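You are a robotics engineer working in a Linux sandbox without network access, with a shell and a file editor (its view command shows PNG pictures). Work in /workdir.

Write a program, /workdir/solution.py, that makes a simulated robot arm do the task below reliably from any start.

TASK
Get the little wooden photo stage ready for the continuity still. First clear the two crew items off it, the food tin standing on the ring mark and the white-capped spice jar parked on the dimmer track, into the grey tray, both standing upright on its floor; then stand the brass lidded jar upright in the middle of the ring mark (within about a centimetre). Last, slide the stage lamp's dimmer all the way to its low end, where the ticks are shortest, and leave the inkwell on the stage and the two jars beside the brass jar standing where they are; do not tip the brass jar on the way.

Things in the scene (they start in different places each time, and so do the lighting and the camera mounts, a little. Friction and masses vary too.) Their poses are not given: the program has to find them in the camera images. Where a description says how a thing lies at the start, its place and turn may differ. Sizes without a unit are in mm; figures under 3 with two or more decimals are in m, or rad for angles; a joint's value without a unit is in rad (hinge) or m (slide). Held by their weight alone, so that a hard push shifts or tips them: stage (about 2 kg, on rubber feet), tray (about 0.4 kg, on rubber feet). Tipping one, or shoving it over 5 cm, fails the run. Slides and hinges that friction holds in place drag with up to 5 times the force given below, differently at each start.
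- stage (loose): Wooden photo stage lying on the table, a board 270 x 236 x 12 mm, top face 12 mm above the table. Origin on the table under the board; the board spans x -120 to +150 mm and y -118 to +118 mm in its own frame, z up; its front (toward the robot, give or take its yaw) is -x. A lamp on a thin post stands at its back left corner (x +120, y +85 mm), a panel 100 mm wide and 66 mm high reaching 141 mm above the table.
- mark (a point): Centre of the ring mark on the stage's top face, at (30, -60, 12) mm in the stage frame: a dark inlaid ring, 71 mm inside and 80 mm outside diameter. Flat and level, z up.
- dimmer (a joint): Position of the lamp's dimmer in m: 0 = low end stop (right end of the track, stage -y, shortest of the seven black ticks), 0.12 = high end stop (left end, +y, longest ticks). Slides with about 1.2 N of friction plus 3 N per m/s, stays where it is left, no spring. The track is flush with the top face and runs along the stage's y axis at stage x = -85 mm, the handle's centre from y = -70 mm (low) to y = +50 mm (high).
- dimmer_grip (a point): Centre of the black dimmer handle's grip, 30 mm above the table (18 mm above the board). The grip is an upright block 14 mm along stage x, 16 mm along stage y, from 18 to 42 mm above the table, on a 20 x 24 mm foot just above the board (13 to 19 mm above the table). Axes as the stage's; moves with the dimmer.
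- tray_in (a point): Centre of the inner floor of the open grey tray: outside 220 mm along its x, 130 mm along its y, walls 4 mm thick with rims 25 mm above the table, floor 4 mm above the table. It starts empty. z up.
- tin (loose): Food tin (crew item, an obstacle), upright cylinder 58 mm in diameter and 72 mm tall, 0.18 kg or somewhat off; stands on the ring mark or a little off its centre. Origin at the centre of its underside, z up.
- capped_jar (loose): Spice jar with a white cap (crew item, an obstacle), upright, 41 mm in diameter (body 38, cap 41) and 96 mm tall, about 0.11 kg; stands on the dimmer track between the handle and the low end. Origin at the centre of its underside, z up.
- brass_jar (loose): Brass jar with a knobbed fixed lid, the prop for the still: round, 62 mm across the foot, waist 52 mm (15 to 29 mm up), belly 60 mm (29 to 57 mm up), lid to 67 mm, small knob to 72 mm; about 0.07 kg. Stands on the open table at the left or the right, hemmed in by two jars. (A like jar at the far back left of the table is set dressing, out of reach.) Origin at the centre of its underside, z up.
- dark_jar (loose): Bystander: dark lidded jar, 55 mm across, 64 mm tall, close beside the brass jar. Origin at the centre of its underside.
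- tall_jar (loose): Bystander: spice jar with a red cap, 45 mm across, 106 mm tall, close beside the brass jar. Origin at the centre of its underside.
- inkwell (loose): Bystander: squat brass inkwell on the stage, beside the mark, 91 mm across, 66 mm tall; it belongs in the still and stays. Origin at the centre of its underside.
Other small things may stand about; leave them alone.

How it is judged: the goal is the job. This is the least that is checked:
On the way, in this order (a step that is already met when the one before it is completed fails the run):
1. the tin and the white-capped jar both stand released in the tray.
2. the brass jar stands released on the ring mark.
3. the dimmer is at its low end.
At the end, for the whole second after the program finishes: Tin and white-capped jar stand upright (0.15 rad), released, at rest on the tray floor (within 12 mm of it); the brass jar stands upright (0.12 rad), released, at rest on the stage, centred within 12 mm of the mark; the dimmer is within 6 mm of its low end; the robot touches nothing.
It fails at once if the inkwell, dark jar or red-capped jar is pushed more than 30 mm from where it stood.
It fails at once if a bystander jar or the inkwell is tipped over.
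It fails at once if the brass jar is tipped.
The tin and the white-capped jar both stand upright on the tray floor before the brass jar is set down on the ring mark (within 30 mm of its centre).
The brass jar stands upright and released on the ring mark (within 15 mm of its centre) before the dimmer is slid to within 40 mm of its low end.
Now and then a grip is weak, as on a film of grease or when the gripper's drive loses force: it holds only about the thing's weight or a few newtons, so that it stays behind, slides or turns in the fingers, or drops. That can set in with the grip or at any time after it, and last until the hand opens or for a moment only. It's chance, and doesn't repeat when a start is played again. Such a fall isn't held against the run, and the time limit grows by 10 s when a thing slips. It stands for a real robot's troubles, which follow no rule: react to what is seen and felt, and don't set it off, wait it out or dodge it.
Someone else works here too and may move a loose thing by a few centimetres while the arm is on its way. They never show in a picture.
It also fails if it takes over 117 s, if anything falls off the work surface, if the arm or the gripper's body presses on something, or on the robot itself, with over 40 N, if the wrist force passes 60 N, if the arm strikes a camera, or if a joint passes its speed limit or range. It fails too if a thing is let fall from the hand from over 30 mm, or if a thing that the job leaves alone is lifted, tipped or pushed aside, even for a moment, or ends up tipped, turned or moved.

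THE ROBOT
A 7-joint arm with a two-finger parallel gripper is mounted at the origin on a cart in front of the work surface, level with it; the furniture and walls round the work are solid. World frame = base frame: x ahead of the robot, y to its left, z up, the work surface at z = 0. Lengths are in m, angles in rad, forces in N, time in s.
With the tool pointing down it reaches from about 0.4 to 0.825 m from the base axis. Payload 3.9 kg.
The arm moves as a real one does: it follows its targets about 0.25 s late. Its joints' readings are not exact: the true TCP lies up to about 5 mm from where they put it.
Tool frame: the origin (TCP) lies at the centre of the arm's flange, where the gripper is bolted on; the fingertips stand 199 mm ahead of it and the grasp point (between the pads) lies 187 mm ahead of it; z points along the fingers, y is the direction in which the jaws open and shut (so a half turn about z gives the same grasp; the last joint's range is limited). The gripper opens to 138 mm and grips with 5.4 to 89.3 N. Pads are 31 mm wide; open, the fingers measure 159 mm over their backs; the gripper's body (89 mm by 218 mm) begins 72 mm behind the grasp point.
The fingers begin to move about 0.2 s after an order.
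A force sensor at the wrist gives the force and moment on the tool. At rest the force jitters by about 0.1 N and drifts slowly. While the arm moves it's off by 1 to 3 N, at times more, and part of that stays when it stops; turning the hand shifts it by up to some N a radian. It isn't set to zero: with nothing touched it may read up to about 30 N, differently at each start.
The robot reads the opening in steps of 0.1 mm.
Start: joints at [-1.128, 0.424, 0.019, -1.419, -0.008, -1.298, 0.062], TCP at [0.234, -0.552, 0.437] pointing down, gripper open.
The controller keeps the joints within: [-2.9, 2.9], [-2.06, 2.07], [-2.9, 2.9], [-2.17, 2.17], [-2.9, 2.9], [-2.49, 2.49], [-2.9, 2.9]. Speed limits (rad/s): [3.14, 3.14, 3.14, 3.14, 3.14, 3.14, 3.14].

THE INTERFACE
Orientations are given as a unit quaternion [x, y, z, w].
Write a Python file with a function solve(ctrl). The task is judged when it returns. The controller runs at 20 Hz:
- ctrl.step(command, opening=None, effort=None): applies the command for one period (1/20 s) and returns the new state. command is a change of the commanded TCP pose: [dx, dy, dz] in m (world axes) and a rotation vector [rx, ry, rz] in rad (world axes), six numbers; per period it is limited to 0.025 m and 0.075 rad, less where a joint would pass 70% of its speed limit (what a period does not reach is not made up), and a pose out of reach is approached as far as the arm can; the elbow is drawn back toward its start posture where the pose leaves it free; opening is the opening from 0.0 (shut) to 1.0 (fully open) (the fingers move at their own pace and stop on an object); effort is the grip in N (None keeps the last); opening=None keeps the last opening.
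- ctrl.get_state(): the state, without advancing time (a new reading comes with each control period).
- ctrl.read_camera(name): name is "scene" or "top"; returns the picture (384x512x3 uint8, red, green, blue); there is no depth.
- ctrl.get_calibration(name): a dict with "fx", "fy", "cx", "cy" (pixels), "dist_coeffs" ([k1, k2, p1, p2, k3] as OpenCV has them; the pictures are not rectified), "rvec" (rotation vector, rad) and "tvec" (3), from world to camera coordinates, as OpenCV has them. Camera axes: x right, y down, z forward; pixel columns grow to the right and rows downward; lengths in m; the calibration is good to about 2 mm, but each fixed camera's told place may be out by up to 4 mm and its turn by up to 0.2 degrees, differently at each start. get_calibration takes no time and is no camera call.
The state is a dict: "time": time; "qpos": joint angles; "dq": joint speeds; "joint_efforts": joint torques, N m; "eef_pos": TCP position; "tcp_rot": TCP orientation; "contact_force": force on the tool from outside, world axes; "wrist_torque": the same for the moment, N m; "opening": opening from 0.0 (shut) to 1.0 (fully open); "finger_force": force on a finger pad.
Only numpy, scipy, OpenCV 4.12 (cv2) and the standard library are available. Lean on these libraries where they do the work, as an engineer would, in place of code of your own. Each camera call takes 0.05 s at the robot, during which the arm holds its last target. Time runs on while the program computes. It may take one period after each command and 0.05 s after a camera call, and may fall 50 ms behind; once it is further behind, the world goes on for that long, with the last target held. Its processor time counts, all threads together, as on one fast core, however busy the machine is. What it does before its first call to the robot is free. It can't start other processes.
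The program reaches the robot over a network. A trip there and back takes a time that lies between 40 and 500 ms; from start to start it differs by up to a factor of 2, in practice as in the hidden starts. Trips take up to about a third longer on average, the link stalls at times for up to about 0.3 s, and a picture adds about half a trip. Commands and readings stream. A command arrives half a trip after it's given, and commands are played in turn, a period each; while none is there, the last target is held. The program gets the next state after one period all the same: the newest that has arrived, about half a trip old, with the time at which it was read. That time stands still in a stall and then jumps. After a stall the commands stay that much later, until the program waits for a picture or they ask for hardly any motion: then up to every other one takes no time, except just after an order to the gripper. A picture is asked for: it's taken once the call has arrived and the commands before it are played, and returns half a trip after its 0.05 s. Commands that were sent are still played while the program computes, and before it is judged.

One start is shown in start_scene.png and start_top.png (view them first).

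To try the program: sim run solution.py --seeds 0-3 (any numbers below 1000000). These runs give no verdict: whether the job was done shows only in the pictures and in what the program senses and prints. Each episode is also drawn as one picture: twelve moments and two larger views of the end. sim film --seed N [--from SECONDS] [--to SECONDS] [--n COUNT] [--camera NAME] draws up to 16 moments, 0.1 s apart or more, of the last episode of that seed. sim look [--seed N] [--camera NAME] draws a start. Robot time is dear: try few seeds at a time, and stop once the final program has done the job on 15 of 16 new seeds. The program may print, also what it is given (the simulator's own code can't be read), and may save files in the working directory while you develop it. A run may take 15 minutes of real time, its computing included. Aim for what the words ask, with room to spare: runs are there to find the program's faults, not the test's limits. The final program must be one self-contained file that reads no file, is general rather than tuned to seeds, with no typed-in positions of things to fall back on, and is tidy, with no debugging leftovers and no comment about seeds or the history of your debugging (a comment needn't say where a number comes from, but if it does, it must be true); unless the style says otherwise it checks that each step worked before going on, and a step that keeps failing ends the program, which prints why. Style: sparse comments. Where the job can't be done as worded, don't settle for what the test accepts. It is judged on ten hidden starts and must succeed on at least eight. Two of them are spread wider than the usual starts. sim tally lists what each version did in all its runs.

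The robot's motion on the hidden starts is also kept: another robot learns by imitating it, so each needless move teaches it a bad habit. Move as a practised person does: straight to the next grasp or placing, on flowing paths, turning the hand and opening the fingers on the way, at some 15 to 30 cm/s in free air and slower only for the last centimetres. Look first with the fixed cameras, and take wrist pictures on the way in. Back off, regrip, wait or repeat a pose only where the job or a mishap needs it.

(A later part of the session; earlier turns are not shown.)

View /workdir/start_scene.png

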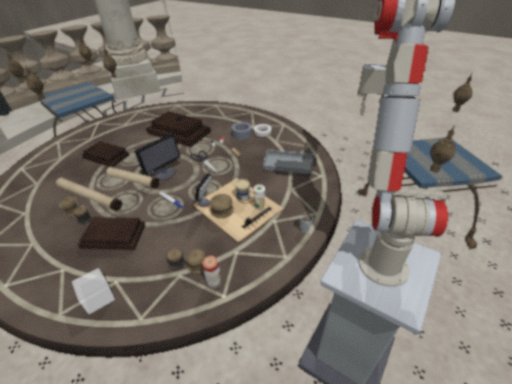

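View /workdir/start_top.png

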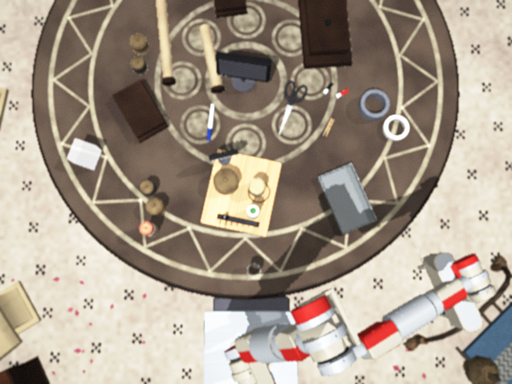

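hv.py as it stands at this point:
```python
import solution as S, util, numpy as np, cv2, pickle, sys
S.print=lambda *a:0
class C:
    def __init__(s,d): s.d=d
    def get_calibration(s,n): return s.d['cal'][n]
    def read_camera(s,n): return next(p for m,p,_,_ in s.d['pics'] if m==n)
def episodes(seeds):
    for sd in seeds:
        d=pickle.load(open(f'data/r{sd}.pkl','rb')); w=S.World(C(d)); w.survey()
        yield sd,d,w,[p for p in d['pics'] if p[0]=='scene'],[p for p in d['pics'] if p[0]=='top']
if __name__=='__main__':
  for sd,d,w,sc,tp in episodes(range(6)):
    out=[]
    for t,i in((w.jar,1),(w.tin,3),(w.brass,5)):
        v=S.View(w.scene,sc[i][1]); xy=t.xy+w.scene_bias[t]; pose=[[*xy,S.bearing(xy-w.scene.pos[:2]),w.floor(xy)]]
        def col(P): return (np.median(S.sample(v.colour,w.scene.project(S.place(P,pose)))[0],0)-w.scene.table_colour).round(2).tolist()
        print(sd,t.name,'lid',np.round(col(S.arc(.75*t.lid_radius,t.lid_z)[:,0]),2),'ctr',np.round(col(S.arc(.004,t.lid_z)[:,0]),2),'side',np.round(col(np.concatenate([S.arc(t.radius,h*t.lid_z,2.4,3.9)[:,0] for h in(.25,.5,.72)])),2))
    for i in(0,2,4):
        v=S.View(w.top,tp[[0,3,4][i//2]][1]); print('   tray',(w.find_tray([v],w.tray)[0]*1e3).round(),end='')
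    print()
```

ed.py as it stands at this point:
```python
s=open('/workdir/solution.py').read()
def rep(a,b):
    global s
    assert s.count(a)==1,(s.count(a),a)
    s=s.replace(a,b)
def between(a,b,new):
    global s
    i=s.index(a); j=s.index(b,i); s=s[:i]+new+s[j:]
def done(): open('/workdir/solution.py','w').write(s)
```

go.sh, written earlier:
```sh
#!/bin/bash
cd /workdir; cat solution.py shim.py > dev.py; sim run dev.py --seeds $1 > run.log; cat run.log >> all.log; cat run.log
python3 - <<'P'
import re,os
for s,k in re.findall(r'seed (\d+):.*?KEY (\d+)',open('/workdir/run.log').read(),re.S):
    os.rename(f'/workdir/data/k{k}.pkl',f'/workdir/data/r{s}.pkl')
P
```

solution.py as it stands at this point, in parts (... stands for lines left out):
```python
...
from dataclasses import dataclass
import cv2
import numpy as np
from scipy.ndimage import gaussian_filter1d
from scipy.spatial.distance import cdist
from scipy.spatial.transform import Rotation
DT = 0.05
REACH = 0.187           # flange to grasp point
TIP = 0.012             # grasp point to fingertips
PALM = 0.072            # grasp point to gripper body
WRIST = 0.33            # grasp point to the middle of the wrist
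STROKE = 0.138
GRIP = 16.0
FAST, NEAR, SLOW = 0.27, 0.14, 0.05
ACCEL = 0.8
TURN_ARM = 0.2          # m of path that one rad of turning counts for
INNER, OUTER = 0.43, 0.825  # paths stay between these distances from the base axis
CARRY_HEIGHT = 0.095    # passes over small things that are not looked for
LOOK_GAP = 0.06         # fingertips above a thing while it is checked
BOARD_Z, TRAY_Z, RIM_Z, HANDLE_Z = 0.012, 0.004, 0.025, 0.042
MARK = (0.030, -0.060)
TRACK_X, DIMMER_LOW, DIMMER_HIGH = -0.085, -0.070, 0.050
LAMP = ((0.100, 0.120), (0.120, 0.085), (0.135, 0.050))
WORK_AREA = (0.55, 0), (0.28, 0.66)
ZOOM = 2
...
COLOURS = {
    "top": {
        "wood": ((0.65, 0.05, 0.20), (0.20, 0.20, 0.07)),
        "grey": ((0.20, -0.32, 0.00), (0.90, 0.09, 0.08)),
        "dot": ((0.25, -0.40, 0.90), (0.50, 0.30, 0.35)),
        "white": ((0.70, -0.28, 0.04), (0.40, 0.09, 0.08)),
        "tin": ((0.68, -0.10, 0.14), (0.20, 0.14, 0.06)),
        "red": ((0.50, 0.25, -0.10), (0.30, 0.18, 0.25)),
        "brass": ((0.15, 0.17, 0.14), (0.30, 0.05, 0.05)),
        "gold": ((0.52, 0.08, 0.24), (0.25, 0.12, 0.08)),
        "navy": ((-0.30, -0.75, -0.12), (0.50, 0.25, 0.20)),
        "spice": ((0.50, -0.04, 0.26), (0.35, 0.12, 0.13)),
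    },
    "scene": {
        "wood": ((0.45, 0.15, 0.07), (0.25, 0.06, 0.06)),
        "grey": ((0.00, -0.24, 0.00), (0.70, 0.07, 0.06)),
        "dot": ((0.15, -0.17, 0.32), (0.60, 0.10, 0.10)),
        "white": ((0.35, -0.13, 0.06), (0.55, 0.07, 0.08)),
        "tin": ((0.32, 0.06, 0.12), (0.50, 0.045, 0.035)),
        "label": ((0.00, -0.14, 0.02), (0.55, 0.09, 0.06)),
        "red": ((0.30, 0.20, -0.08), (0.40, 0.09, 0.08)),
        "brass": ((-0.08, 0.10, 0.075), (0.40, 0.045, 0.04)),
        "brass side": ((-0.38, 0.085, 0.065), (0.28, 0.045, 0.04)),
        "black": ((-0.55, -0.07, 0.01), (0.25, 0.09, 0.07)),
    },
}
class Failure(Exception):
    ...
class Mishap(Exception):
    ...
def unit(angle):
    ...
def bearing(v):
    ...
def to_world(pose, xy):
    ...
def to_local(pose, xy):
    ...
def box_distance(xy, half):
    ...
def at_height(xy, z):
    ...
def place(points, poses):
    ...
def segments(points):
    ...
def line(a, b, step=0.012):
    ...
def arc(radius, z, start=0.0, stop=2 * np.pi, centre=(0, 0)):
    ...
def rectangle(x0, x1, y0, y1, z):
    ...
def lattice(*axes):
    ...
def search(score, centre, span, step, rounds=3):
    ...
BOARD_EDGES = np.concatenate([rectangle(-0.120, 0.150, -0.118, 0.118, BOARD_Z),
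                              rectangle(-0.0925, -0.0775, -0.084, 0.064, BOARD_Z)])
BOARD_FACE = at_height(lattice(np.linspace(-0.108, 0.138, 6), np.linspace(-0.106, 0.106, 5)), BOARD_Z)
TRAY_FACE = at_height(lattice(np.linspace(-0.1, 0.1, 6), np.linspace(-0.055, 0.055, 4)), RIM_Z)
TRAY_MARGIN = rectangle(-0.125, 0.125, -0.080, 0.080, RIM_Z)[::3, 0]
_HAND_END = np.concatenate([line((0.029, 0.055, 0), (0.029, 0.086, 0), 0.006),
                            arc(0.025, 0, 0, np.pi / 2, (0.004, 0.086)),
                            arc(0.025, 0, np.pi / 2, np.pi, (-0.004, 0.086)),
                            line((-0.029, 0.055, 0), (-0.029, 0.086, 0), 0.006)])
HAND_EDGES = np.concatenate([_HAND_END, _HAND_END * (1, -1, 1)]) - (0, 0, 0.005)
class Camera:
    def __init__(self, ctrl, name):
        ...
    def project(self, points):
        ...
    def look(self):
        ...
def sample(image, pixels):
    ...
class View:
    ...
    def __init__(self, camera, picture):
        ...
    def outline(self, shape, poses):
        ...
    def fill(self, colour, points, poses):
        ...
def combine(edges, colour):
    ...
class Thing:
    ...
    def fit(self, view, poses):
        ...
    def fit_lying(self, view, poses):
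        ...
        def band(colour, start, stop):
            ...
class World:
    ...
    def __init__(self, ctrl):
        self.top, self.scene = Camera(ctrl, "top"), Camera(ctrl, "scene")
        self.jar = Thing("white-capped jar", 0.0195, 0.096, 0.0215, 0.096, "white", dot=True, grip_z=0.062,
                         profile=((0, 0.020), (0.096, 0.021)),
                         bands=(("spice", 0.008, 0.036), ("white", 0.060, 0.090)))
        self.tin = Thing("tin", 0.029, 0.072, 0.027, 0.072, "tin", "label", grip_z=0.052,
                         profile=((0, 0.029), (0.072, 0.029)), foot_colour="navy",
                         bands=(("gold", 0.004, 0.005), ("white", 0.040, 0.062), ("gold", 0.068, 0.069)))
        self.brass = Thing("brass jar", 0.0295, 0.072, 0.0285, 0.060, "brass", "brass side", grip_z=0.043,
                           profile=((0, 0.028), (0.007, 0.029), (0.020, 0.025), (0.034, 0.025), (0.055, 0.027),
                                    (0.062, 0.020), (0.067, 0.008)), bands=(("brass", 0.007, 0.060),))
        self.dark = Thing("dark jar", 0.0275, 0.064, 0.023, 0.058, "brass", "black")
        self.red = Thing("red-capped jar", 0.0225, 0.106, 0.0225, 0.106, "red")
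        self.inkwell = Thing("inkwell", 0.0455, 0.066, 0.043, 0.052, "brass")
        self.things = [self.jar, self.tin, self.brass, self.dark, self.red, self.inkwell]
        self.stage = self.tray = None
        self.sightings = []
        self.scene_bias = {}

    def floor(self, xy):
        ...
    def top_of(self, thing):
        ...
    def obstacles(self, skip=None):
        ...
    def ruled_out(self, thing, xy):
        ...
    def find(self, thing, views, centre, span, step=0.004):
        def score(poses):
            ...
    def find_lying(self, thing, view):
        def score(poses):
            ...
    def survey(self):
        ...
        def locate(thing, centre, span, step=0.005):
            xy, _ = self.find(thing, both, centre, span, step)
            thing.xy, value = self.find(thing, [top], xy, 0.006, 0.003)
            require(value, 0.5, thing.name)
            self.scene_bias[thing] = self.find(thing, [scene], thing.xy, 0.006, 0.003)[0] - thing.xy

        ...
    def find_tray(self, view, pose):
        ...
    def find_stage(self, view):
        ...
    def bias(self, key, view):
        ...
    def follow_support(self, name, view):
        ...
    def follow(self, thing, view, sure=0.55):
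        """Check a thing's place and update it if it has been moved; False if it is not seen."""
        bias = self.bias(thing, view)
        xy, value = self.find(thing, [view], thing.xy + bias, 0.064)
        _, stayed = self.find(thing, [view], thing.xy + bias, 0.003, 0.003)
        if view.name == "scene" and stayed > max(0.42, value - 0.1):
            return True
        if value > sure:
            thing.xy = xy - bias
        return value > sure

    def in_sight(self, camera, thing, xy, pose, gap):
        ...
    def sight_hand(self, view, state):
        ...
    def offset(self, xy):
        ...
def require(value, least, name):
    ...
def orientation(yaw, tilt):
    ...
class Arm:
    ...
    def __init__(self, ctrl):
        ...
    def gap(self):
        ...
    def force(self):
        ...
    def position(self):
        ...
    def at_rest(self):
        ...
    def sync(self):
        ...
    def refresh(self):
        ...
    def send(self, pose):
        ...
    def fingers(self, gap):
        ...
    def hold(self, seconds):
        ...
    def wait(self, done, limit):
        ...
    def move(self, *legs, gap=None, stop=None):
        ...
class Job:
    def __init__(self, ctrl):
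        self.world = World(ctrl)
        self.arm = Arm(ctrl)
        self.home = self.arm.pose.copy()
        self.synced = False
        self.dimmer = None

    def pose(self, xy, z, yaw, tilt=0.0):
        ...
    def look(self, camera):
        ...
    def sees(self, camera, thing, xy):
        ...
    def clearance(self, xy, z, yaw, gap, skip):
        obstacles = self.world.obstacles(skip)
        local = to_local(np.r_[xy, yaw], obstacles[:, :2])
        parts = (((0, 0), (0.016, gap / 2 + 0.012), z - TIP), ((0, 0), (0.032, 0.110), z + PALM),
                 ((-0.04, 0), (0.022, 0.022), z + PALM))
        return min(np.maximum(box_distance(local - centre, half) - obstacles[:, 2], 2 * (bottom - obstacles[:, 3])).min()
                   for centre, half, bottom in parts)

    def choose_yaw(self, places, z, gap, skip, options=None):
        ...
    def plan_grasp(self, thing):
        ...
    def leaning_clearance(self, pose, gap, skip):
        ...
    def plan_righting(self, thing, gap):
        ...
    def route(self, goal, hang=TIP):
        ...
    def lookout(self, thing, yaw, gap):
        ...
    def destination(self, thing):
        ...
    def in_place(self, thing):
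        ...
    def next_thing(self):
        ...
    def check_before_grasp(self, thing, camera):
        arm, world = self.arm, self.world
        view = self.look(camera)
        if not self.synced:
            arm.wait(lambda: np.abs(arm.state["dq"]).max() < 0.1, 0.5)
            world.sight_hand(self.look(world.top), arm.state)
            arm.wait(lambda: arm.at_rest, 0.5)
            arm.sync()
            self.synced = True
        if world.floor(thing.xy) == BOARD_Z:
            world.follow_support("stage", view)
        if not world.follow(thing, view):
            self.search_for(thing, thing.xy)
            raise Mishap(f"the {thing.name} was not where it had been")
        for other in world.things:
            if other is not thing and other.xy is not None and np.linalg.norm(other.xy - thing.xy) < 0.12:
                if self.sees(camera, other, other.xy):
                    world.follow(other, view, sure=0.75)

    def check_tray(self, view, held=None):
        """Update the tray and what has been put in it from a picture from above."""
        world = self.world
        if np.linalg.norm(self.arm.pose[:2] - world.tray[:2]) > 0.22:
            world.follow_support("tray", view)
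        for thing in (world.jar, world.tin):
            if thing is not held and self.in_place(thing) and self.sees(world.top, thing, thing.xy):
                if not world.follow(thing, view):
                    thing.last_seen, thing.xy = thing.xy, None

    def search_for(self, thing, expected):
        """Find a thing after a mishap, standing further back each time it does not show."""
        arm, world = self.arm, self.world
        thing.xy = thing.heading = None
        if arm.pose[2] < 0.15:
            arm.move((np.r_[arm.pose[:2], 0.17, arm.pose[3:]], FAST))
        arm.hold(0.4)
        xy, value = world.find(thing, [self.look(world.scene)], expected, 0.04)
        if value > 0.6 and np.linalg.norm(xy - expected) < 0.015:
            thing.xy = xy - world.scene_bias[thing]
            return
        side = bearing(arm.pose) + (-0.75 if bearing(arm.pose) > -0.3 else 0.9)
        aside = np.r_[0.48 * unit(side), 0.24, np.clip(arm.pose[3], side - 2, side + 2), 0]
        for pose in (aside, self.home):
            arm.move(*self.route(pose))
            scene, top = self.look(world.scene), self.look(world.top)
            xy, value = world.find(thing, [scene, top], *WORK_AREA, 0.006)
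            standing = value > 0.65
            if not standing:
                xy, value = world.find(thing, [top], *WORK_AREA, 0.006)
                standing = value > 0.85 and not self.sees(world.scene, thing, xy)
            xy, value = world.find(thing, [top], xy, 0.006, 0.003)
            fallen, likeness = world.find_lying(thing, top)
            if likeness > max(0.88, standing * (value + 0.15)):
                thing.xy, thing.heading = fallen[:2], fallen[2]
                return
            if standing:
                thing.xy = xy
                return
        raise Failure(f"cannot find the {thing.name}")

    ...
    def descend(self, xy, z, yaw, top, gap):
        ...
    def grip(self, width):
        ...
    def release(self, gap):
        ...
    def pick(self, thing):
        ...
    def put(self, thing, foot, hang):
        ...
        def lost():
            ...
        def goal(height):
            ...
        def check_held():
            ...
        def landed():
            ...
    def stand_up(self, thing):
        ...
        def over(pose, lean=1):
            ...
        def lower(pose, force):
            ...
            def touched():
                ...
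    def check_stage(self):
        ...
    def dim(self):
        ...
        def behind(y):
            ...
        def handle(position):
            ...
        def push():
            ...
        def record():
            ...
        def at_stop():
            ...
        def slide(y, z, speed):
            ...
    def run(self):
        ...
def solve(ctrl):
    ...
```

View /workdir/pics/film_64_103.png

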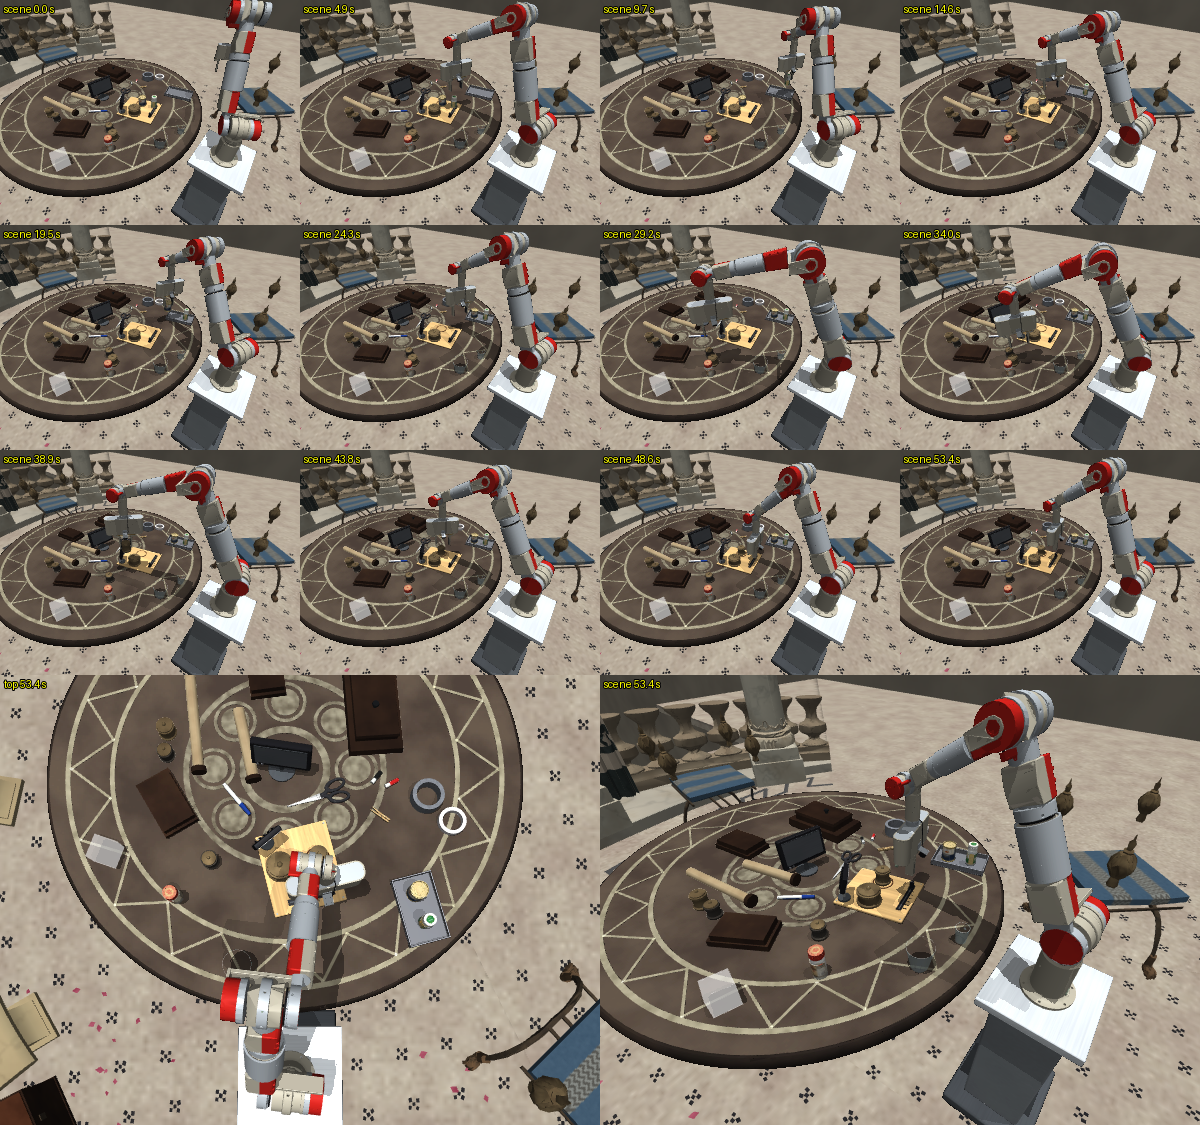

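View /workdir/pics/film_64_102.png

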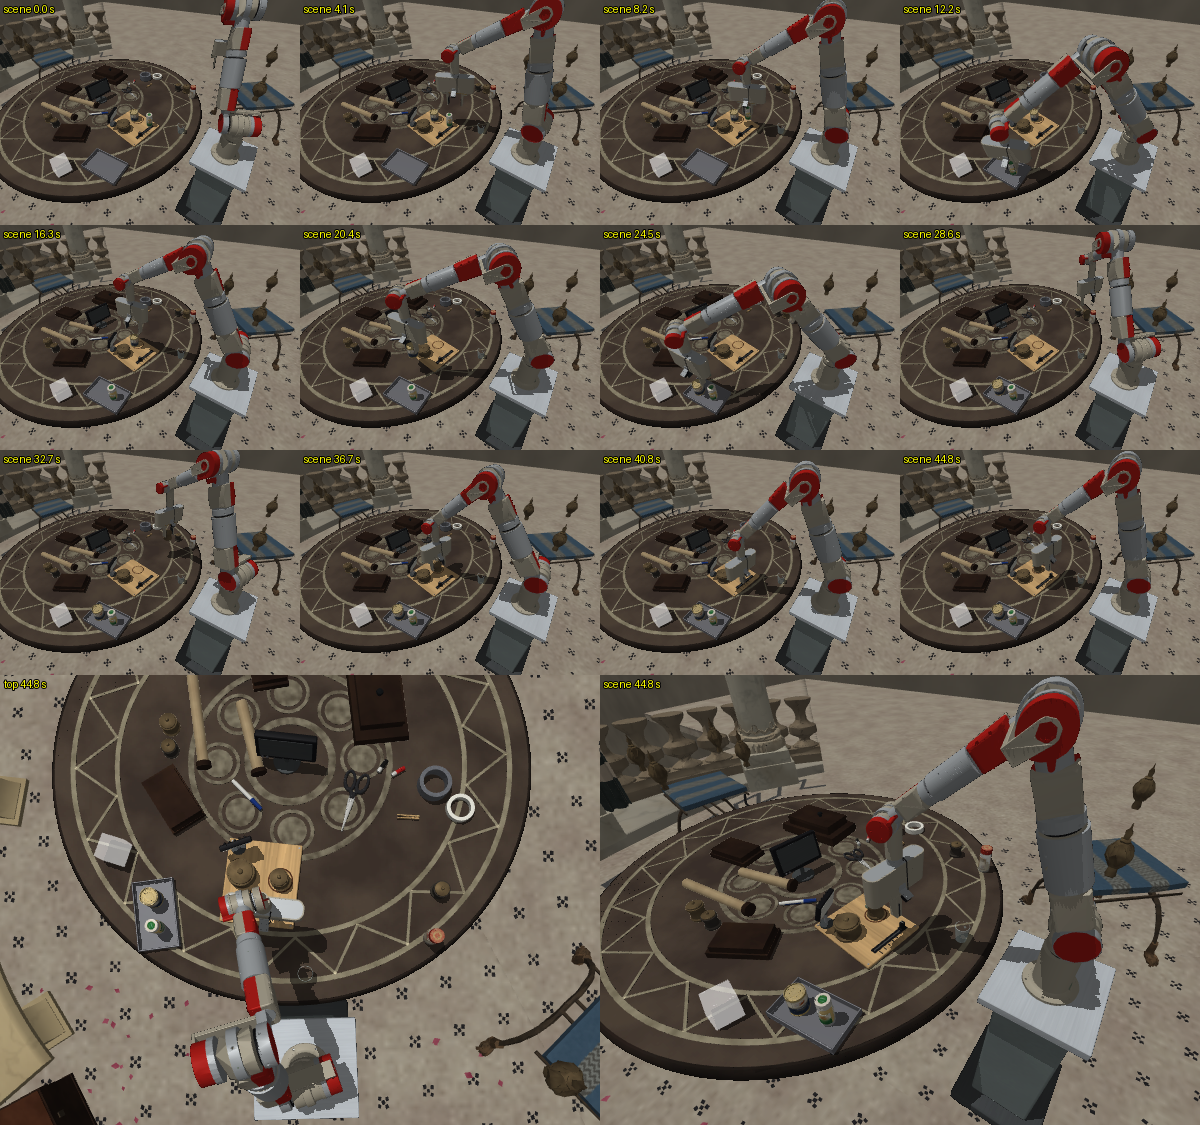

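```bash
cd /workdir && cp solution.py v5.py && cp v5_debug.py solution.py && ./go.sh 103 | grep -v "support\|clearance\|hand \|foot"; cp v5.py solution.py; python3 - <<'EOF'
import pickle,cv2,numpy as np
d=pickle.load(open('data/r103.pkl','rb'))
sc=[x for x in d['pics'] if x[0]=='scene']
print([round(x[2]['time'],1) for x in sc])
ims=[sc[i][1][130:300,110:280,::-1] for i in (0,5,6)]
cv2.imwrite('pics/z.png',cv2.resize(np.hstack(ims),None,fx=3,fy=3,interpolation=cv2.INTER_CUBIC))
EOF
```

View /workdir/pics/z.png

```text
seed 103: ran (73.34 s, 1.38 s of it while the program computed)
  peaks (forces smoothed over 0.04 s; joint_speed as a share of its limit): {'wrist_N': 11.65, 'joint_speed': 0.27}; upsets: ['tray was moved 18 mm at 2.8 s']
  printed:
    KEY 14381
    0.8   found stage 0.42
    0.8   found tray 0.9
    0.8   found white-capped jar 1.17
    0.8   found inkwell 1.37
    0.8   found tin 1.29
    1.0   found red-capped jar 1.05
    1.1   found brass jar 1.11
    1.1   found dark jar 1.4
    4.9   track scene white-capped jar [-0.4  0.4] 0.88 0.88
    4.9   track scene tin [ 1.3 -1.3] 1.06 1.06
    7.2   gripped 0.0399 16.0
    11.8   put white-capped jar [-0.1  0.2  1.4] 0.0001 -0.0015 yaw-stage -0.72
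    15.3   track scene tin [1.3 1.3] 0.84 0.85
    15.3   track scene inkwell [-0.4  0. ] 1.04 1.04
    17.3   gripped 0.0572 16.0
    17.3   track top white-capped jar [2.7 0.9] 1.29 1.29
    21.8   put tin [-0.2 -0.1  2.1] 0.0004 -0.0015 yaw-stage -0.81
    26.5   track scene brass jar [-20.  -4.] 0.42 0.36
    26.5   searching for brass jar [0.599 0.297]
    28.1     scene [0.584 0.295] 0.43339044
    31.7     both [0.598 0.297] 0.8495168
    31.7     top [0.599 0.297] 1.0834787 True lying [0.59733333 0.29166667 4.41238898] 0.8460169
    31.7 Trying again: the brass jar was not where it had been
    34.6   track scene brass jar [0.4 1.8] 0.38 0.38
    34.6   searching for brass jar [0.599 0.297]
    36.1     scene [0.595 0.302] 0.42047
    39.9     both [0.597 0.297] 0.8370666
    39.9     top [0.598 0.297] 1.0756252 True lying [0.60066667 0.29066667 4.66238898] 0.8396839
    39.9 Trying again: the brass jar was not where it had been
    42.8   track scene brass jar [-0.4  0.4] 0.41 0.41
    42.8   searching for brass jar [0.598 0.297]
    44.5     scene [0.594 0.301] 0.43718663
    48.4     both [0.597 0.297] 0.8298482
    48.4     top [0.6   0.296] 1.0694116 True lying [0.601      0.29066667 4.67072231] 0.84825647
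    48.4 Trying again: the brass jar was not where it had been
    51.3   track scene brass jar [-2.2  1.3] 0.43 0.43
    51.4   track scene dark jar [ 4.4 -1.8] 0.72 0.72
    51.4   track scene red-capped jar [-0.9 -0.4] 1.04 1.04
    53.4   gripped 0.0561 15.8
    53.4   track top white-capped jar [0. 0.] 1.33 1.33
    53.4   track top tin [0.9 2.2] 1.21 1.21
    58.6   put brass jar [-0.6  0.2  3.7] 0.0007 -0.0015 yaw-stage -1.25
    59.1   dimmer room 0.05308642910918418 0.019200000000000002
    62.0   track top white-capped jar [-0.4  0. ] 1.3 1.3
    62.0   track top tin [ 0.9 -1.8] 1.11 1.11
    62.0   track top brass jar [0.9 1.3] 1.26 1.26
    62.0   brass off [1.2 1.1]
    67.2   dimmer at -0.0708 True 5.95239422852584 7.724128100940951 [-0.4068818   7.8734524   8.12549592] -0.07548835126031882
    68.9   track top white-capped jar [0. 0.] 1.3 1.3
    68.9   track top tin [0.4 0.4] 1.12 1.12
    68.9   brass off [1.2 1.1]
    68.9   reached -0.07216889745163801
    68.9 END
    71.5 CHECK stage [-0.   0.6  0. ]
    71.5 CHECK white-capped jar [-44.6   0.3] 1.34
    71.5 CHECK tin [51.4  1.9] 1.24
    71.5 CHECK brass jar [ 1.2 -0.3] 1.33
seed 103 drawn, picture: /workdir/pics/film_65_103.png
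1 run
[0.8, 4.4, 10.3, 15.3, 20.4, 26.5, 28.1, 31.2, 34.6, 36.1, 39.3, 42.8, 44.4, 47.8, 51.3, 57.2, 71.9]
```

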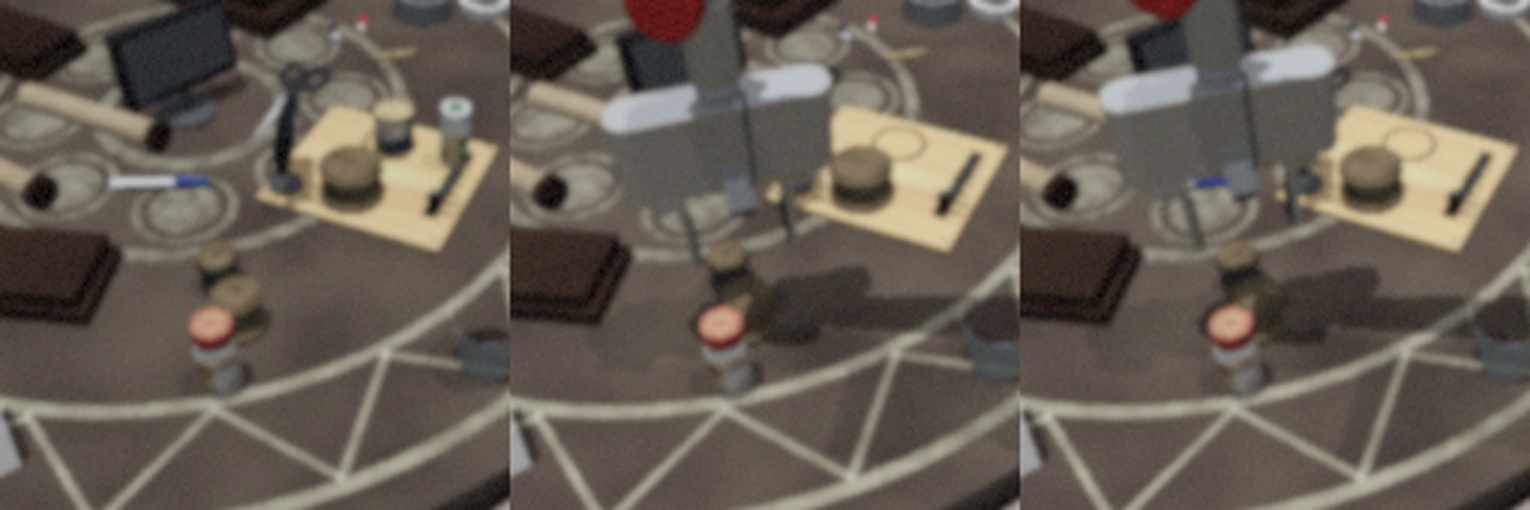

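```bash
cd /workdir && cat > es.py <<'EOF'
from hv import *
for sd,d,w,sc,tp in episodes([0,1,2,3,4,5,6,7,8,9,11,12,13,14,15,16,17,103]):
    out=[]
    for t in (w.jar,w.tin,w.brass):
        r=[]
        for p in sc:
            v=S.View(w.scene,p[1]); r.append(w.find(t,[v],t.xy+w.scene_bias[t],.003,.003)[1])
        out.append(' '.join('%.2f'%x for x in r))
    print(sd,'\n   '.join(out))
EOF
python3 es.py 2>&1 | cut -c1-110; grep "track scene" all.log | awk '{print $NF, $0}' | grep -v "dark\|red\|inkw" | sort -n | head -12
```

```text
0 0.94 0.71 0.07 0.05 0.00 0.24 0.00 0.00
   0.93 0.83 1.05 0.80 0.00 0.10 0.01 0.01
   0.70 0.67 0.68 0.67 0.67 0.66 0.71 0.70
1 1.08 1.01 -0.00 -0.00 -0.00 0.00 -0.00 -0.00 0.00 0.00
   1.08 1.07 1.09 0.99 1.08 1.07 0.00 0.00 0.05 0.19
   0.91 0.89 0.88 0.92 0.90 0.92 0.64 0.79 0.05 0.04
2 1.13 1.10 0.01 0.01 0.02 0.02 0.01 0.20 0.02
   0.89 0.89 0.89 0.93 0.03 0.02 0.01 0.24 0.28
   0.54 0.56 0.56 0.57 0.55 0.74 0.00 0.01 0.03
3 1.17 0.73 0.00 0.01 -0.00 -0.00 0.00 0.00
   1.10 1.04 1.11 0.74 0.01 0.00 0.03 0.28
   0.80 0.79 0.79 0.80 0.78 0.67 0.02 0.03
4 1.08 0.70 0.00 0.00 0.00 0.00 0.00 0.00 0.00
   1.22 1.19 1.19 0.87 -0.00 -0.00 0.00 -0.00 -0.00
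   0.79 0.78 0.80 0.81 0.78 0.76 0.00 0.00 0.00
5 0.89 0.88 0.03 0.04 0.03 0.04 0.04 0.03 0.04 0.01 0.05
   1.06 1.02 1.05 1.05 0.27 0.29 0.28 0.28 0.27 0.02 0.16
   0.77 0.78 0.78 0.79 0.78 0.77 0.79 0.78 0.76 0.00 0.00
6 1.06 1.05 0.03 0.04 0.04 0.03 0.08 0.06 0.04 0.03 0.04 0.04 0.03 0.06
   1.02 1.02 1.01 0.91 0.31 0.46 0.14 0.47 0.20 0.22 0.29 0.36 0.05 0.10
   0.79 0.83 0.81 0.82 0.81 0.79 0.79 0.80 0.00 0.00 0.00 0.00 0.00 0.00
7 1.14 0.58 1.11 0.57 0.01 0.00 0.01 0.00 0.01 0.00 0.01 0.01 0.01
   1.12 1.09 1.10 1.07 1.10 0.78 1.07 0.78 0.01 0.00 0.01 0.02 0.14
   0.04 0.04 0.03 0.03 0.03 0.04 0.03 0.04 0.04 0.03 0.03 0.00 0.00
8 1.06 0.76 0.00 0.00 0.00 0.00 0.00 0.00 0.16
   0.90 0.89 0.88 0.75 0.12 0.16 0.13 0.12 0.19
   0.90 0.88 0.88 0.88 0.89 0.67 0.00 0.00 0.00
9 1.10 0.94 0.07 0.05 0.07 0.07 0.08 0.31 0.14
   0.99 0.98 0.98 0.82 0.00 0.00 0.00 0.14 0.06
   0.84 0.81 0.83 0.82 0.84 0.76 0.00 0.00 0.00
11 1.00 0.97 0.02 0.01 0.02 0.02 0.02 0.29 0.09
   0.93 0.93 0.92 0.91 -0.00 -0.00 0.02 0.07 0.07
   0.69 0.68 0.68 0.67 0.67 0.66 0.00 0.00 0.00
12 1.04 0.93 0.17 0.17 0.00 0.00 0.00 0.00
   0.95 1.02 1.14 1.02 0.00 0.00 0.02 0.18
   0.65 0.61 0.62 0.58 0.61 0.58 -0.00 0.01
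13 1.06 0.75 0.00 0.01 0.00 0.00 0.00 0.06 0.01
   1.08 1.03 1.06 0.75 -0.00 -0.00 0.00 0.01 0.01
   0.24 0.26 0.24 0.22 0.25 0.11 0.00 0.00 0.00
14 0.85 0.63 0.14 0.03 0.06 0.09 0.07 0.10
   1.10 1.06 1.07 0.76 0.00 0.00 0.00 0.17
   0.67 0.65 0.69 0.66 0.67 0.53 0.00 0.00
15 0.97 0.97 0.00 0.00 0.00 0.00 0.00 0.00
   1.01 0.99 1.06 1.01 0.23 0.25 0.03 0.15
   0.91 0.87 0.88 0.90 0.92 0.82 0.00 0.00
16 1.05 0.90 0.00 0.00 0.00 0.00 0.00 -0.00
   0.97 0.98 1.08 0.89 -0.00 -0.00 0.01 0.13
   0.75 0.74 0.19 0.71 0.74 0.68 0.00 0.00
17 0.99 0.89 0.96 0.88 0.00 -0.00 0.00 -0.00 -0.00 -0.00 -0.00 -0.00 0.01 0.00
   1.01 0.98 0.99 0.97 0.98 0.84 0.99 0.84 0.04 0.03 0.04 0.04 0.01 0.07
   0.85 0.85 0.84 0.84 0.85 0.84 0.85 0.82 0.85 0.74 0.82 0.75 -0.00 -0.00
103 1.11 0.88 -0.00 -0.00 -0.00 -0.01 -0.01 -0.00 -0.00 -0.00 -0.01 -0.00 -0.00 -0.01 -0.00 -0.00 0.00
   1.15 1.06 1.15 0.85 0.04 0.04 0.04 0.03 0.04 0.02 0.04 0.02 0.04 0.03 0.03 0.07 0.06
   0.60 0.61 0.63 0.62 0.65 0.36 0.39 0.64 0.38 0.42 0.63 0.41 0.44 0.63 0.43 -0.00 -0.00
0.1     30.4   track scene tin [-30.7  56.4] 0.17 0.1
0.11     39.7   track scene tin [-30.7  56.4] 0.17 0.11
0.11     48.9   track scene tin [-30.7  56.4] 0.16 0.11
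0.24     21.9   track scene tin [-28.9  58.2] 0.37 0.24
0.24     28.6   track scene brass jar [-2.7  2.7] 0.24 0.24
0.24     35.0   track scene tin [-28.9  56.9] 0.4 0.24
0.26     48.2   track scene tin [-29.3  58.2] 0.4 0.26
0.3     35.2   track scene tin [-46.7  56. ] 0.35 0.3
0.3     47.6   track scene tin [21.3  0. ] 0.35 0.3
0.31     22.9   track scene tin [21.3 -0.9] 0.34 0.31
0.36     26.5   track scene brass jar [-20.  -4.] 0.42 0.36
0.38     28.9   track scene brass jar [-3.6 18.7] 0.44 0.38
```

```bash
cd /workdir && python3 - <<'EOF'
from ed import *
rep('''        self.scene_bias = {}
''','''        self.scene_bias, self.scene_score = {}, {}
''')
rep('''            self.scene_bias[thing] = self.find(thing, [scene], thing.xy, 0.006, 0.003)[0] - thing.xy
''','''            xy, self.scene_score[thing] = self.find(thing, [scene], thing.xy, 0.006, 0.003)
            self.scene_bias[thing] = xy - thing.xy
''')
rep('''stayed > max(0.42, value - 0.1)''','''stayed > max(0.2, 0.35 * self.scene_score[thing], value - 0.1)''')
rep('''        if not world.follow(thing, view):
            self.search_for(thing, thing.xy)
            raise Mishap(f"the {thing.name} was not where it had been")''','''        if not world.follow(thing, view) and thing is not self.just_found:
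            self.search_for(thing, thing.xy)
            raise Mishap(f"the {thing.name} did not show where it had been")''')
rep('''        thing.xy = thing.heading = None
''','''        thing.xy = thing.heading = None
        self.just_found = thing
''')
rep('''        self.dimmer = None
''','''        self.just_found = self.dimmer = None
''')
done()
EOF
awk 'length>120{print FNR": "$0}' solution.py
```

```text
596:         return min(np.maximum(box_distance(local - centre, half) - obstacles[:, 2], 2 * (bottom - obstacles[:, 3])).min()
```

```bash
cd /workdir && python3 - <<'EOF'
from ed import *
rep('''        local = to_local(np.r_[xy, yaw], obstacles[:, :2])
''','''        local, (radii, tops) = to_local(np.r_[xy, yaw], obstacles[:, :2]), obstacles[:, 2:].T
''')
rep('''- obstacles[:, 2], 2 * (bottom - obstacles[:, 3])).min()''','''- radii, 2 * (bottom - tops)).min()''')
done()
EOF
sim run solution.py --seeds 103-107
```

```text
seed 103: ran (44.86 s, 0.62 s of it while the program computed)
  peaks (forces smoothed over 0.04 s; joint_speed as a share of its limit): {'wrist_N': 12.04, 'joint_speed': 0.27}; upsets: ['tray was moved 18 mm at 2.8 s']
  printed:
    Done: brass jar 1 mm from the mark, dimmer -2 mm from its low end
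seed 104: ran (41.83 s, 0.62 s of it while the program computed)
  peaks (forces smoothed over 0.04 s; joint_speed as a share of its limit): {'wrist_N': 13.65, 'joint_speed': 0.25}
  printed:
    Done: brass jar 1 mm from the mark, dimmer 2 mm from its low end
seed 105: ran (49.83 s, 0.63 s of it while the program computed)
  peaks (forces smoothed over 0.04 s; joint_speed as a share of its limit): {'wrist_N': 9.21, 'joint_speed': 0.33}; upsets: ['tray was moved 29 mm at 9.6 s']
  printed:
    Done: brass jar 1 mm from the mark, dimmer -2 mm from its low end
seed 106: ran (41.58 s, 0.63 s of it while the program computed)
  peaks (forces smoothed over 0.04 s; joint_speed as a share of its limit): {'wrist_N': 8.07, 'joint_speed': 0.27}
  printed:
    Done: brass jar 3 mm from the mark, dimmer -1 mm from its low end
seed 107: ran (44.37 s, 0.55 s of it while the program computed)
  peaks (forces smoothed over 0.04 s; joint_speed as a share of its limit): {'wrist_N': 12.32, 'joint_speed': 0.24}
  printed:
    Done: brass jar 2 mm from the mark, dimmer 1 mm from its low end
seed 103 drawn, picture: /workdir/pics/film_70_103.png
seed 104 drawn, picture: /workdir/pics/film_70_104.png
seed 105 drawn, picture: /workdir/pics/film_70_105.png
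seed 106 drawn, picture: /workdir/pics/film_70_106.png
seed 107 drawn, picture: /workdir/pics/film_70_107.png
5 run
```

```bash
cd /workdir && sim run solution.py --seeds 108-113; cat > ends.py <<'EOF'
import sys,glob,cv2,numpy as np,os
t=[]
for s in sys.argv[1:]:
    f=max(glob.glob(f'pics/film_*_{s}.png'),key=os.path.getmtime); im=cv2.imread(f)[675:]
    a=im[110:340,100:520]; b=im[110:340,720:1040]
    x=cv2.resize(np.hstack([a,b]),None,fx=1.25,fy=1.25,interpolation=cv2.INTER_CUBIC); cv2.putText(x,s,(5,22),0,.8,(0,255,255),2); t.append(x)
if len(t)%2: t.append(0*t[0])
cv2.imwrite('pics/z.png',np.vstack([np.hstack(t[i:i+2]) for i in range(0,len(t),2)]))
EOF
python3 ends.py 104 105 106 107 108 109 110 111 112 113
```

View /workdir/pics/z.png

```text
seed 108: ran (44.57 s, 0.62 s of it while the program computed)
  peaks (forces smoothed over 0.04 s; joint_speed as a share of its limit): {'wrist_N': 12.36, 'joint_speed': 0.31}; upsets: ['tray was moved 27 mm at 8.5 s']
  printed:
    Done: brass jar 4 mm from the mark, dimmer -2 mm from its low end
seed 109: ran (44.63 s, 0.55 s of it while the program computed)
  peaks (forces smoothed over 0.04 s; joint_speed as a share of its limit): {'wrist_N': 9.31, 'joint_speed': 0.25}
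  printed:
    Done: brass jar 4 mm from the mark, dimmer 2 mm from its low end
seed 110: ran (41.18 s, 0.61 s of it while the program computed)
  peaks (forces smoothed over 0.04 s; joint_speed as a share of its limit): {'wrist_N': 8.5, 'joint_speed': 0.26}
  printed:
    Done: brass jar 8 mm from the mark, dimmer 0 mm from its low end
seed 111: ran (42.83 s, 0.72 s of it while the program computed)
  peaks (forces smoothed over 0.04 s; joint_speed as a share of its limit): {'wrist_N': 13.98, 'joint_speed': 0.32}
  printed:
    Done: brass jar 6 mm from the mark, dimmer 0 mm from its low end
seed 112: ran (41.77 s, 0.62 s of it while the program computed)
  peaks (forces smoothed over 0.04 s; joint_speed as a share of its limit): {'wrist_N': 28.75, 'joint_speed': 0.43}
  printed:
    Done: brass jar 1 mm from the mark, dimmer 0 mm from its low end
seed 113: ran (43.08 s, 0.56 s of it while the program computed)
  peaks (forces smoothed over 0.04 s; joint_speed as a share of its limit): {'wrist_N': 9.61, 'joint_speed': 0.3}
  printed:
    Done: brass jar 3 mm from the mark, dimmer -1 mm from its low end
seed 108 drawn, picture: /workdir/pics/film_76_108.png
seed 109 drawn, picture: /workdir/pics/film_76_109.png
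seed 110 drawn, picture: /workdir/pics/film_76_110.png
seed 111 drawn, picture: /workdir/pics/film_76_111.png
seed 112 drawn, picture: /workdir/pics/film_76_112.png
seed 113 drawn, picture: /workdir/pics/film_76_113.png
6 run
```

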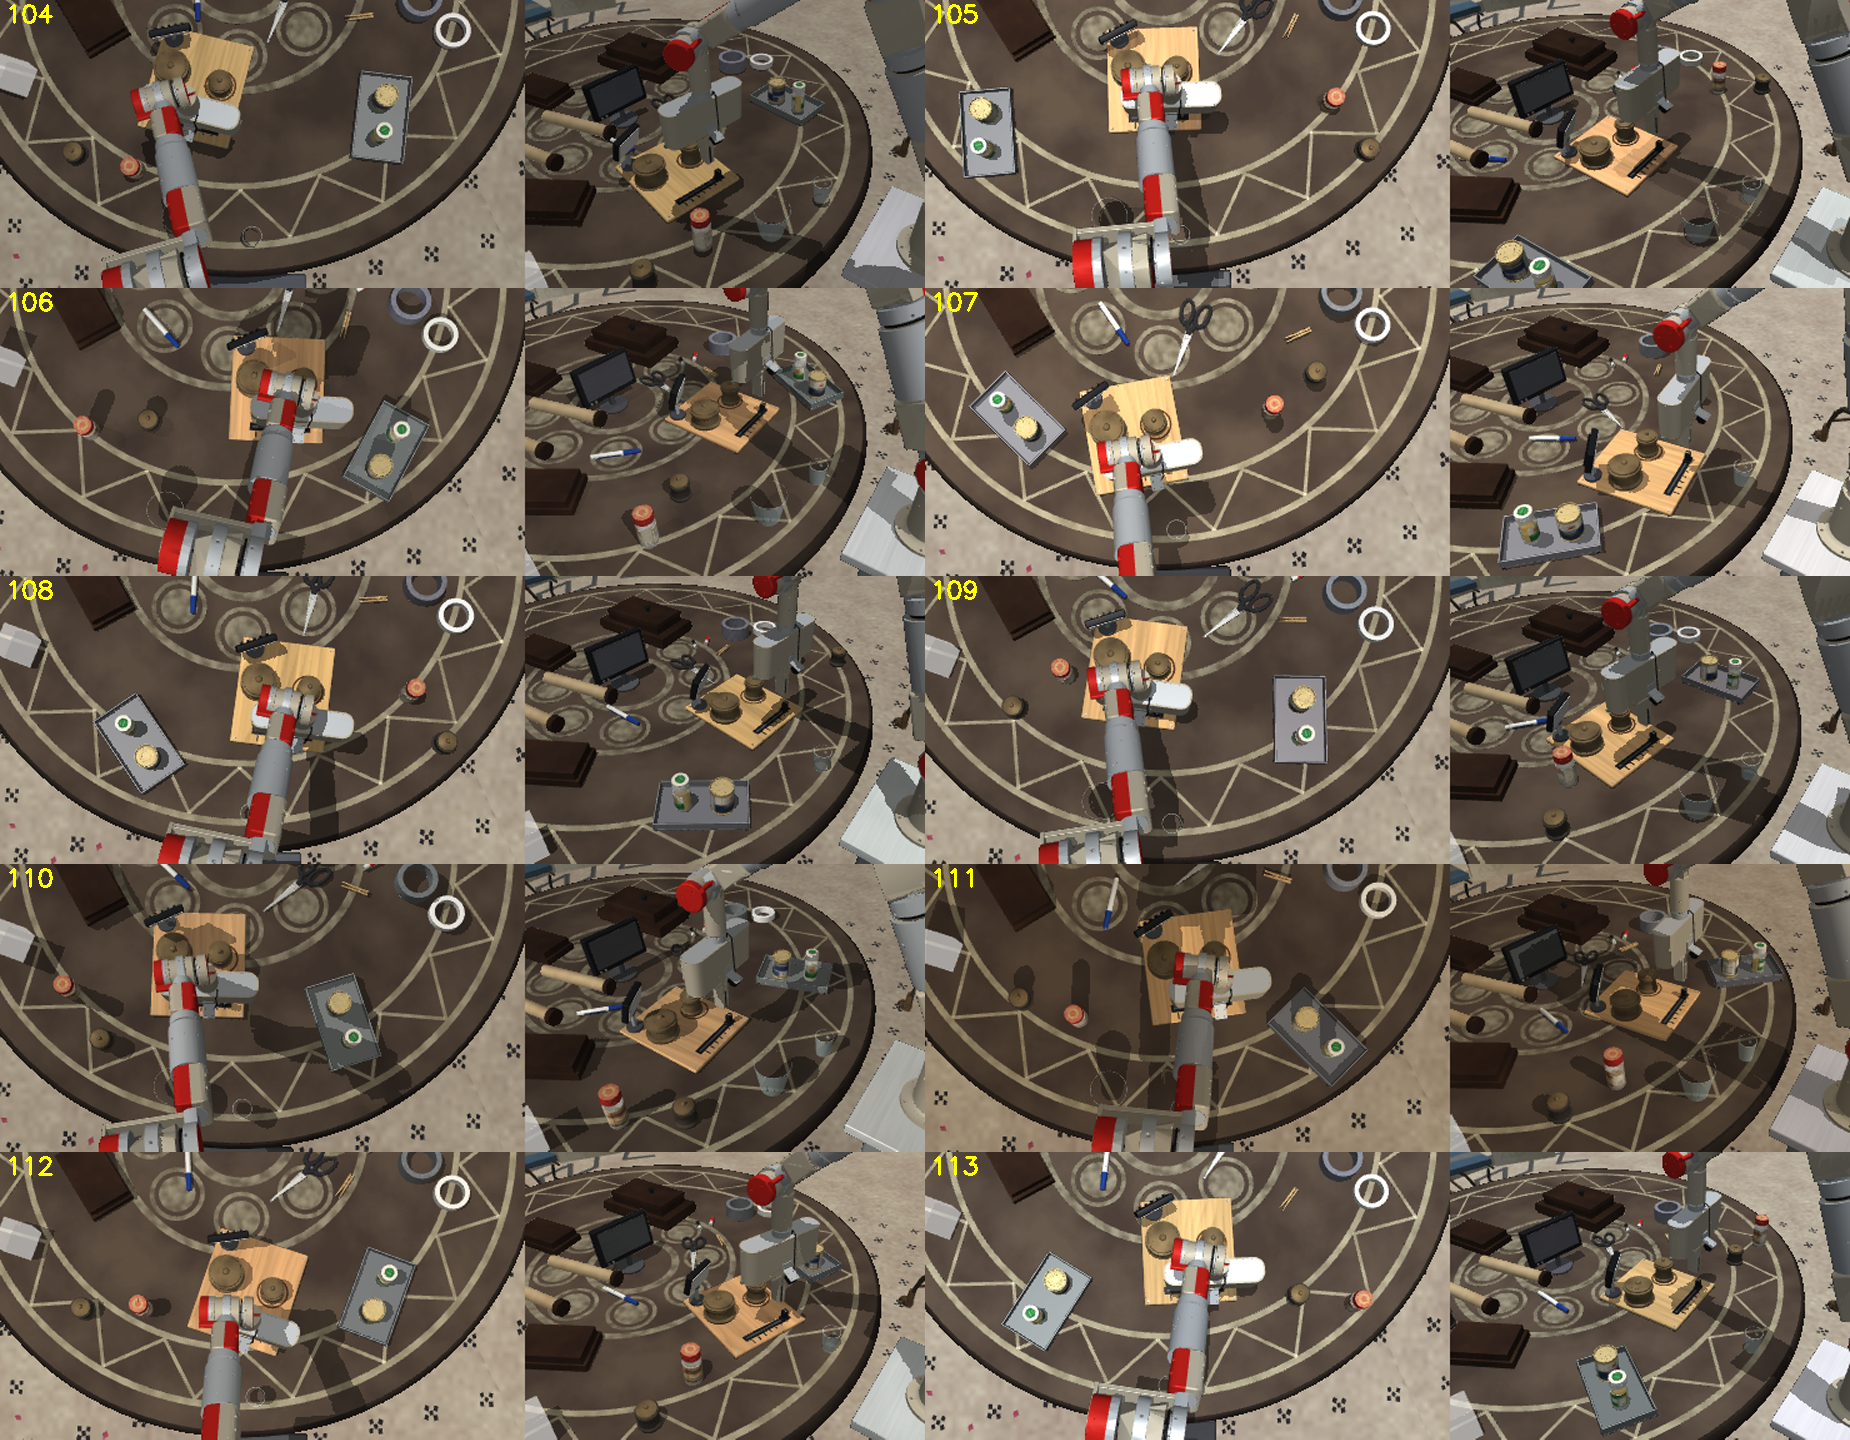

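```bash
cd /workdir && sim tally | tail -3; cp solution.py v6.py && cp v5_debug.py solution.py && ./go.sh 110,112 | grep -v "found\|clearance\|support tray\|track top [wt]"; cp v6.py solution.py
```

```text
version 16, solution.py: 4 runs, on seeds 100-103; peak wrist force 23 N, highest fall 0 mm, largest shift of a thing to be left alone 0 mm
version 17, dev.py: 1 runs, on seeds 103; peak wrist force 12 N, highest fall 0 mm, largest shift of a thing to be left alone 0 mm
version 18, solution.py as it stands: 11 runs, on seeds 103-113; peak wrist force 29 N, highest fall 0 mm, largest shift of a thing to be left alone 2 mm
seed 110: ran (44.24 s, 0.85 s of it while the program computed)
  peaks (forces smoothed over 0.04 s; joint_speed as a share of its limit): {'wrist_N': 10.0, 'joint_speed': 0.26}
  printed:
    KEY 24452
    0.9   hand [8. 2.] 0.15
    4.9   hand [7.8 3.1] 0.34
    4.9   support stage [ 0.  -0.6  0. ] 0.25
    4.9   track scene white-capped jar [0. 0.] 0.98 0.98
    6.9   hand [6.4 3.3] 0.4
    7.0   gripped 0.0399 16.0
    7.0   foot [ 0.36766529 -0.95203601]
    11.3   put white-capped jar [-0.4  0.5  2.2] -0.0002 -0.0015 yaw-stage -1.17
    14.9   support stage [ 0.6 -1.1  5.6] 0.3
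    14.9   track scene tin [0.  0.9] 0.88 0.88
    14.9   track scene inkwell [0.4 1.3] 0.99 0.99
    16.7   hand [6.7 4.7] 0.35
    16.8   gripped 0.0572 16.0
    16.8   foot [ 0.15246843 -0.94288545]
    21.1   put tin [ 0.2 -0.2  3.2] 0.0003 -0.0015 yaw-stage -1.26
    25.7   track scene brass jar [-2.2 -0.4] 0.59 0.58
    25.8   track scene dark jar [ 0.9 -0.9] 0.77 0.77
    27.6   hand [3.1 6.7] 0.23
    27.9   gripped 0.0555 15.9
    27.9   foot [-0.26135514  0.85199392]
    31.4   support stage [ 0.  -1.7  0. ] 0.29
    32.7   put brass jar [0.  0.1 2.5] 0.0002 -0.0015 yaw-stage 0.4
    33.1   dimmer room 0.05349999999999998 0.019200000000000002
    35.5   support stage [ 1.1 -1.7 -5.6] 0.37
    35.5   track top brass jar [2.7 0.9] 1.2 1.2
    35.5   brass off [2.7 0.9]
    38.6   dimmer at -0.0678 True 3.7511669775845107 5.470010749400827 [0.01431005 5.46999823 4.20074837] -0.07204050294781841
    39.9   support stage [ 0.   1.7 11.1] 0.24
    39.9   brass off [2.7 0.9]
    39.9   reached -0.06981983363080016
    39.9 END
    42.6 CHECK stage [ 0.6 -1.1  5.6]
    42.6 CHECK white-capped jar [-49.2   1.7] 1.24
    42.6 CHECK tin [41.2  1.3] 1.12
    42.6 CHECK brass jar [ 3.2 -0.7] 1.22
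seed 112: ran (44.73 s, 0.86 s of it while the program computed)
  peaks (forces smoothed over 0.04 s; joint_speed as a share of its limit): {'wrist_N': 9.25, 'joint_speed': 0.43}
  printed:
    KEY 07825
    0.9   hand [ 0.4 -3.1] 0.24
    4.3   hand [ 0.9 -3.1] 0.29
    4.3   support stage [0.6 0.6 5.6] 0.26
    4.3   track scene white-capped jar [ 0.4 -0.4] 1.13 1.13
    6.3   hand [-0.2 -2.4] 0.36
    6.4   gripped 0.0396 19.0
    6.4   foot [-0.43236698 -0.5117173 ]
    10.5   put white-capped jar [0.4 0.3 1.9] 0.0002 -0.0015 yaw-stage -0.83
    14.5   support stage [-0.6  0.   0. ] 0.29
    14.5   track scene tin [1.3 0.4] 0.97 0.97
    16.5   hand [-1.6  0.4] 0.26
    16.5   gripped 0.0572 16.0
    16.5   foot [-1.97982175 -1.38629442]
    21.2   put tin [0.4 1.3 2. ] -0.0005 -0.0015 yaw-stage 1.0
    25.5   track scene brass jar [1.3 0.9] 0.69 0.69
    25.5   track scene dark jar [0.4 0. ] 0.89 0.89
    27.3   hand [-4.4 -3.3] 0.25
    27.5   gripped 0.0554 15.9
    27.5   foot [-0.55222251  1.6668237 ]
    31.1   support stage [-0.6 -0.6  0. ] 0.28
    32.4   put brass jar [-0.7  0.2  2.9] 0.0003 -0.0015 yaw-stage 1.7
    32.8   dimmer room 0.017305129483827127 0.019200000000000002
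    35.8   support stage [0. 0. 0.] 0.3
    35.8   track top brass jar [ 1.3 -0.9] 1.2 1.2
    35.8   brass off [ 1.6 -0.4]
    39.2   dimmer at -0.0698 True 5.292221387442792 7.162441500555667 [1.42291425 7.09162355 5.74332439] -0.07200232850865794
    40.5   support stage [ 0.   0.6 -5.6] 0.22
    40.5   brass off [ 1.6 -0.4]
    40.5   reached -0.0708804964545477
    40.5 END
    43.1 CHECK stage [0. 0. 0.]
    43.1 CHECK white-capped jar [47.3 -0.8] 1.38
    43.1 CHECK tin [-46.5   1.3] 1.29
    43.1 CHECK brass jar [ 1.6 -0.3] 1.26
seed 110 drawn, picture: /workdir/pics/film_78_110.png
seed 112 drawn, picture: /workdir/pics/film_78_112.png
2 run
```

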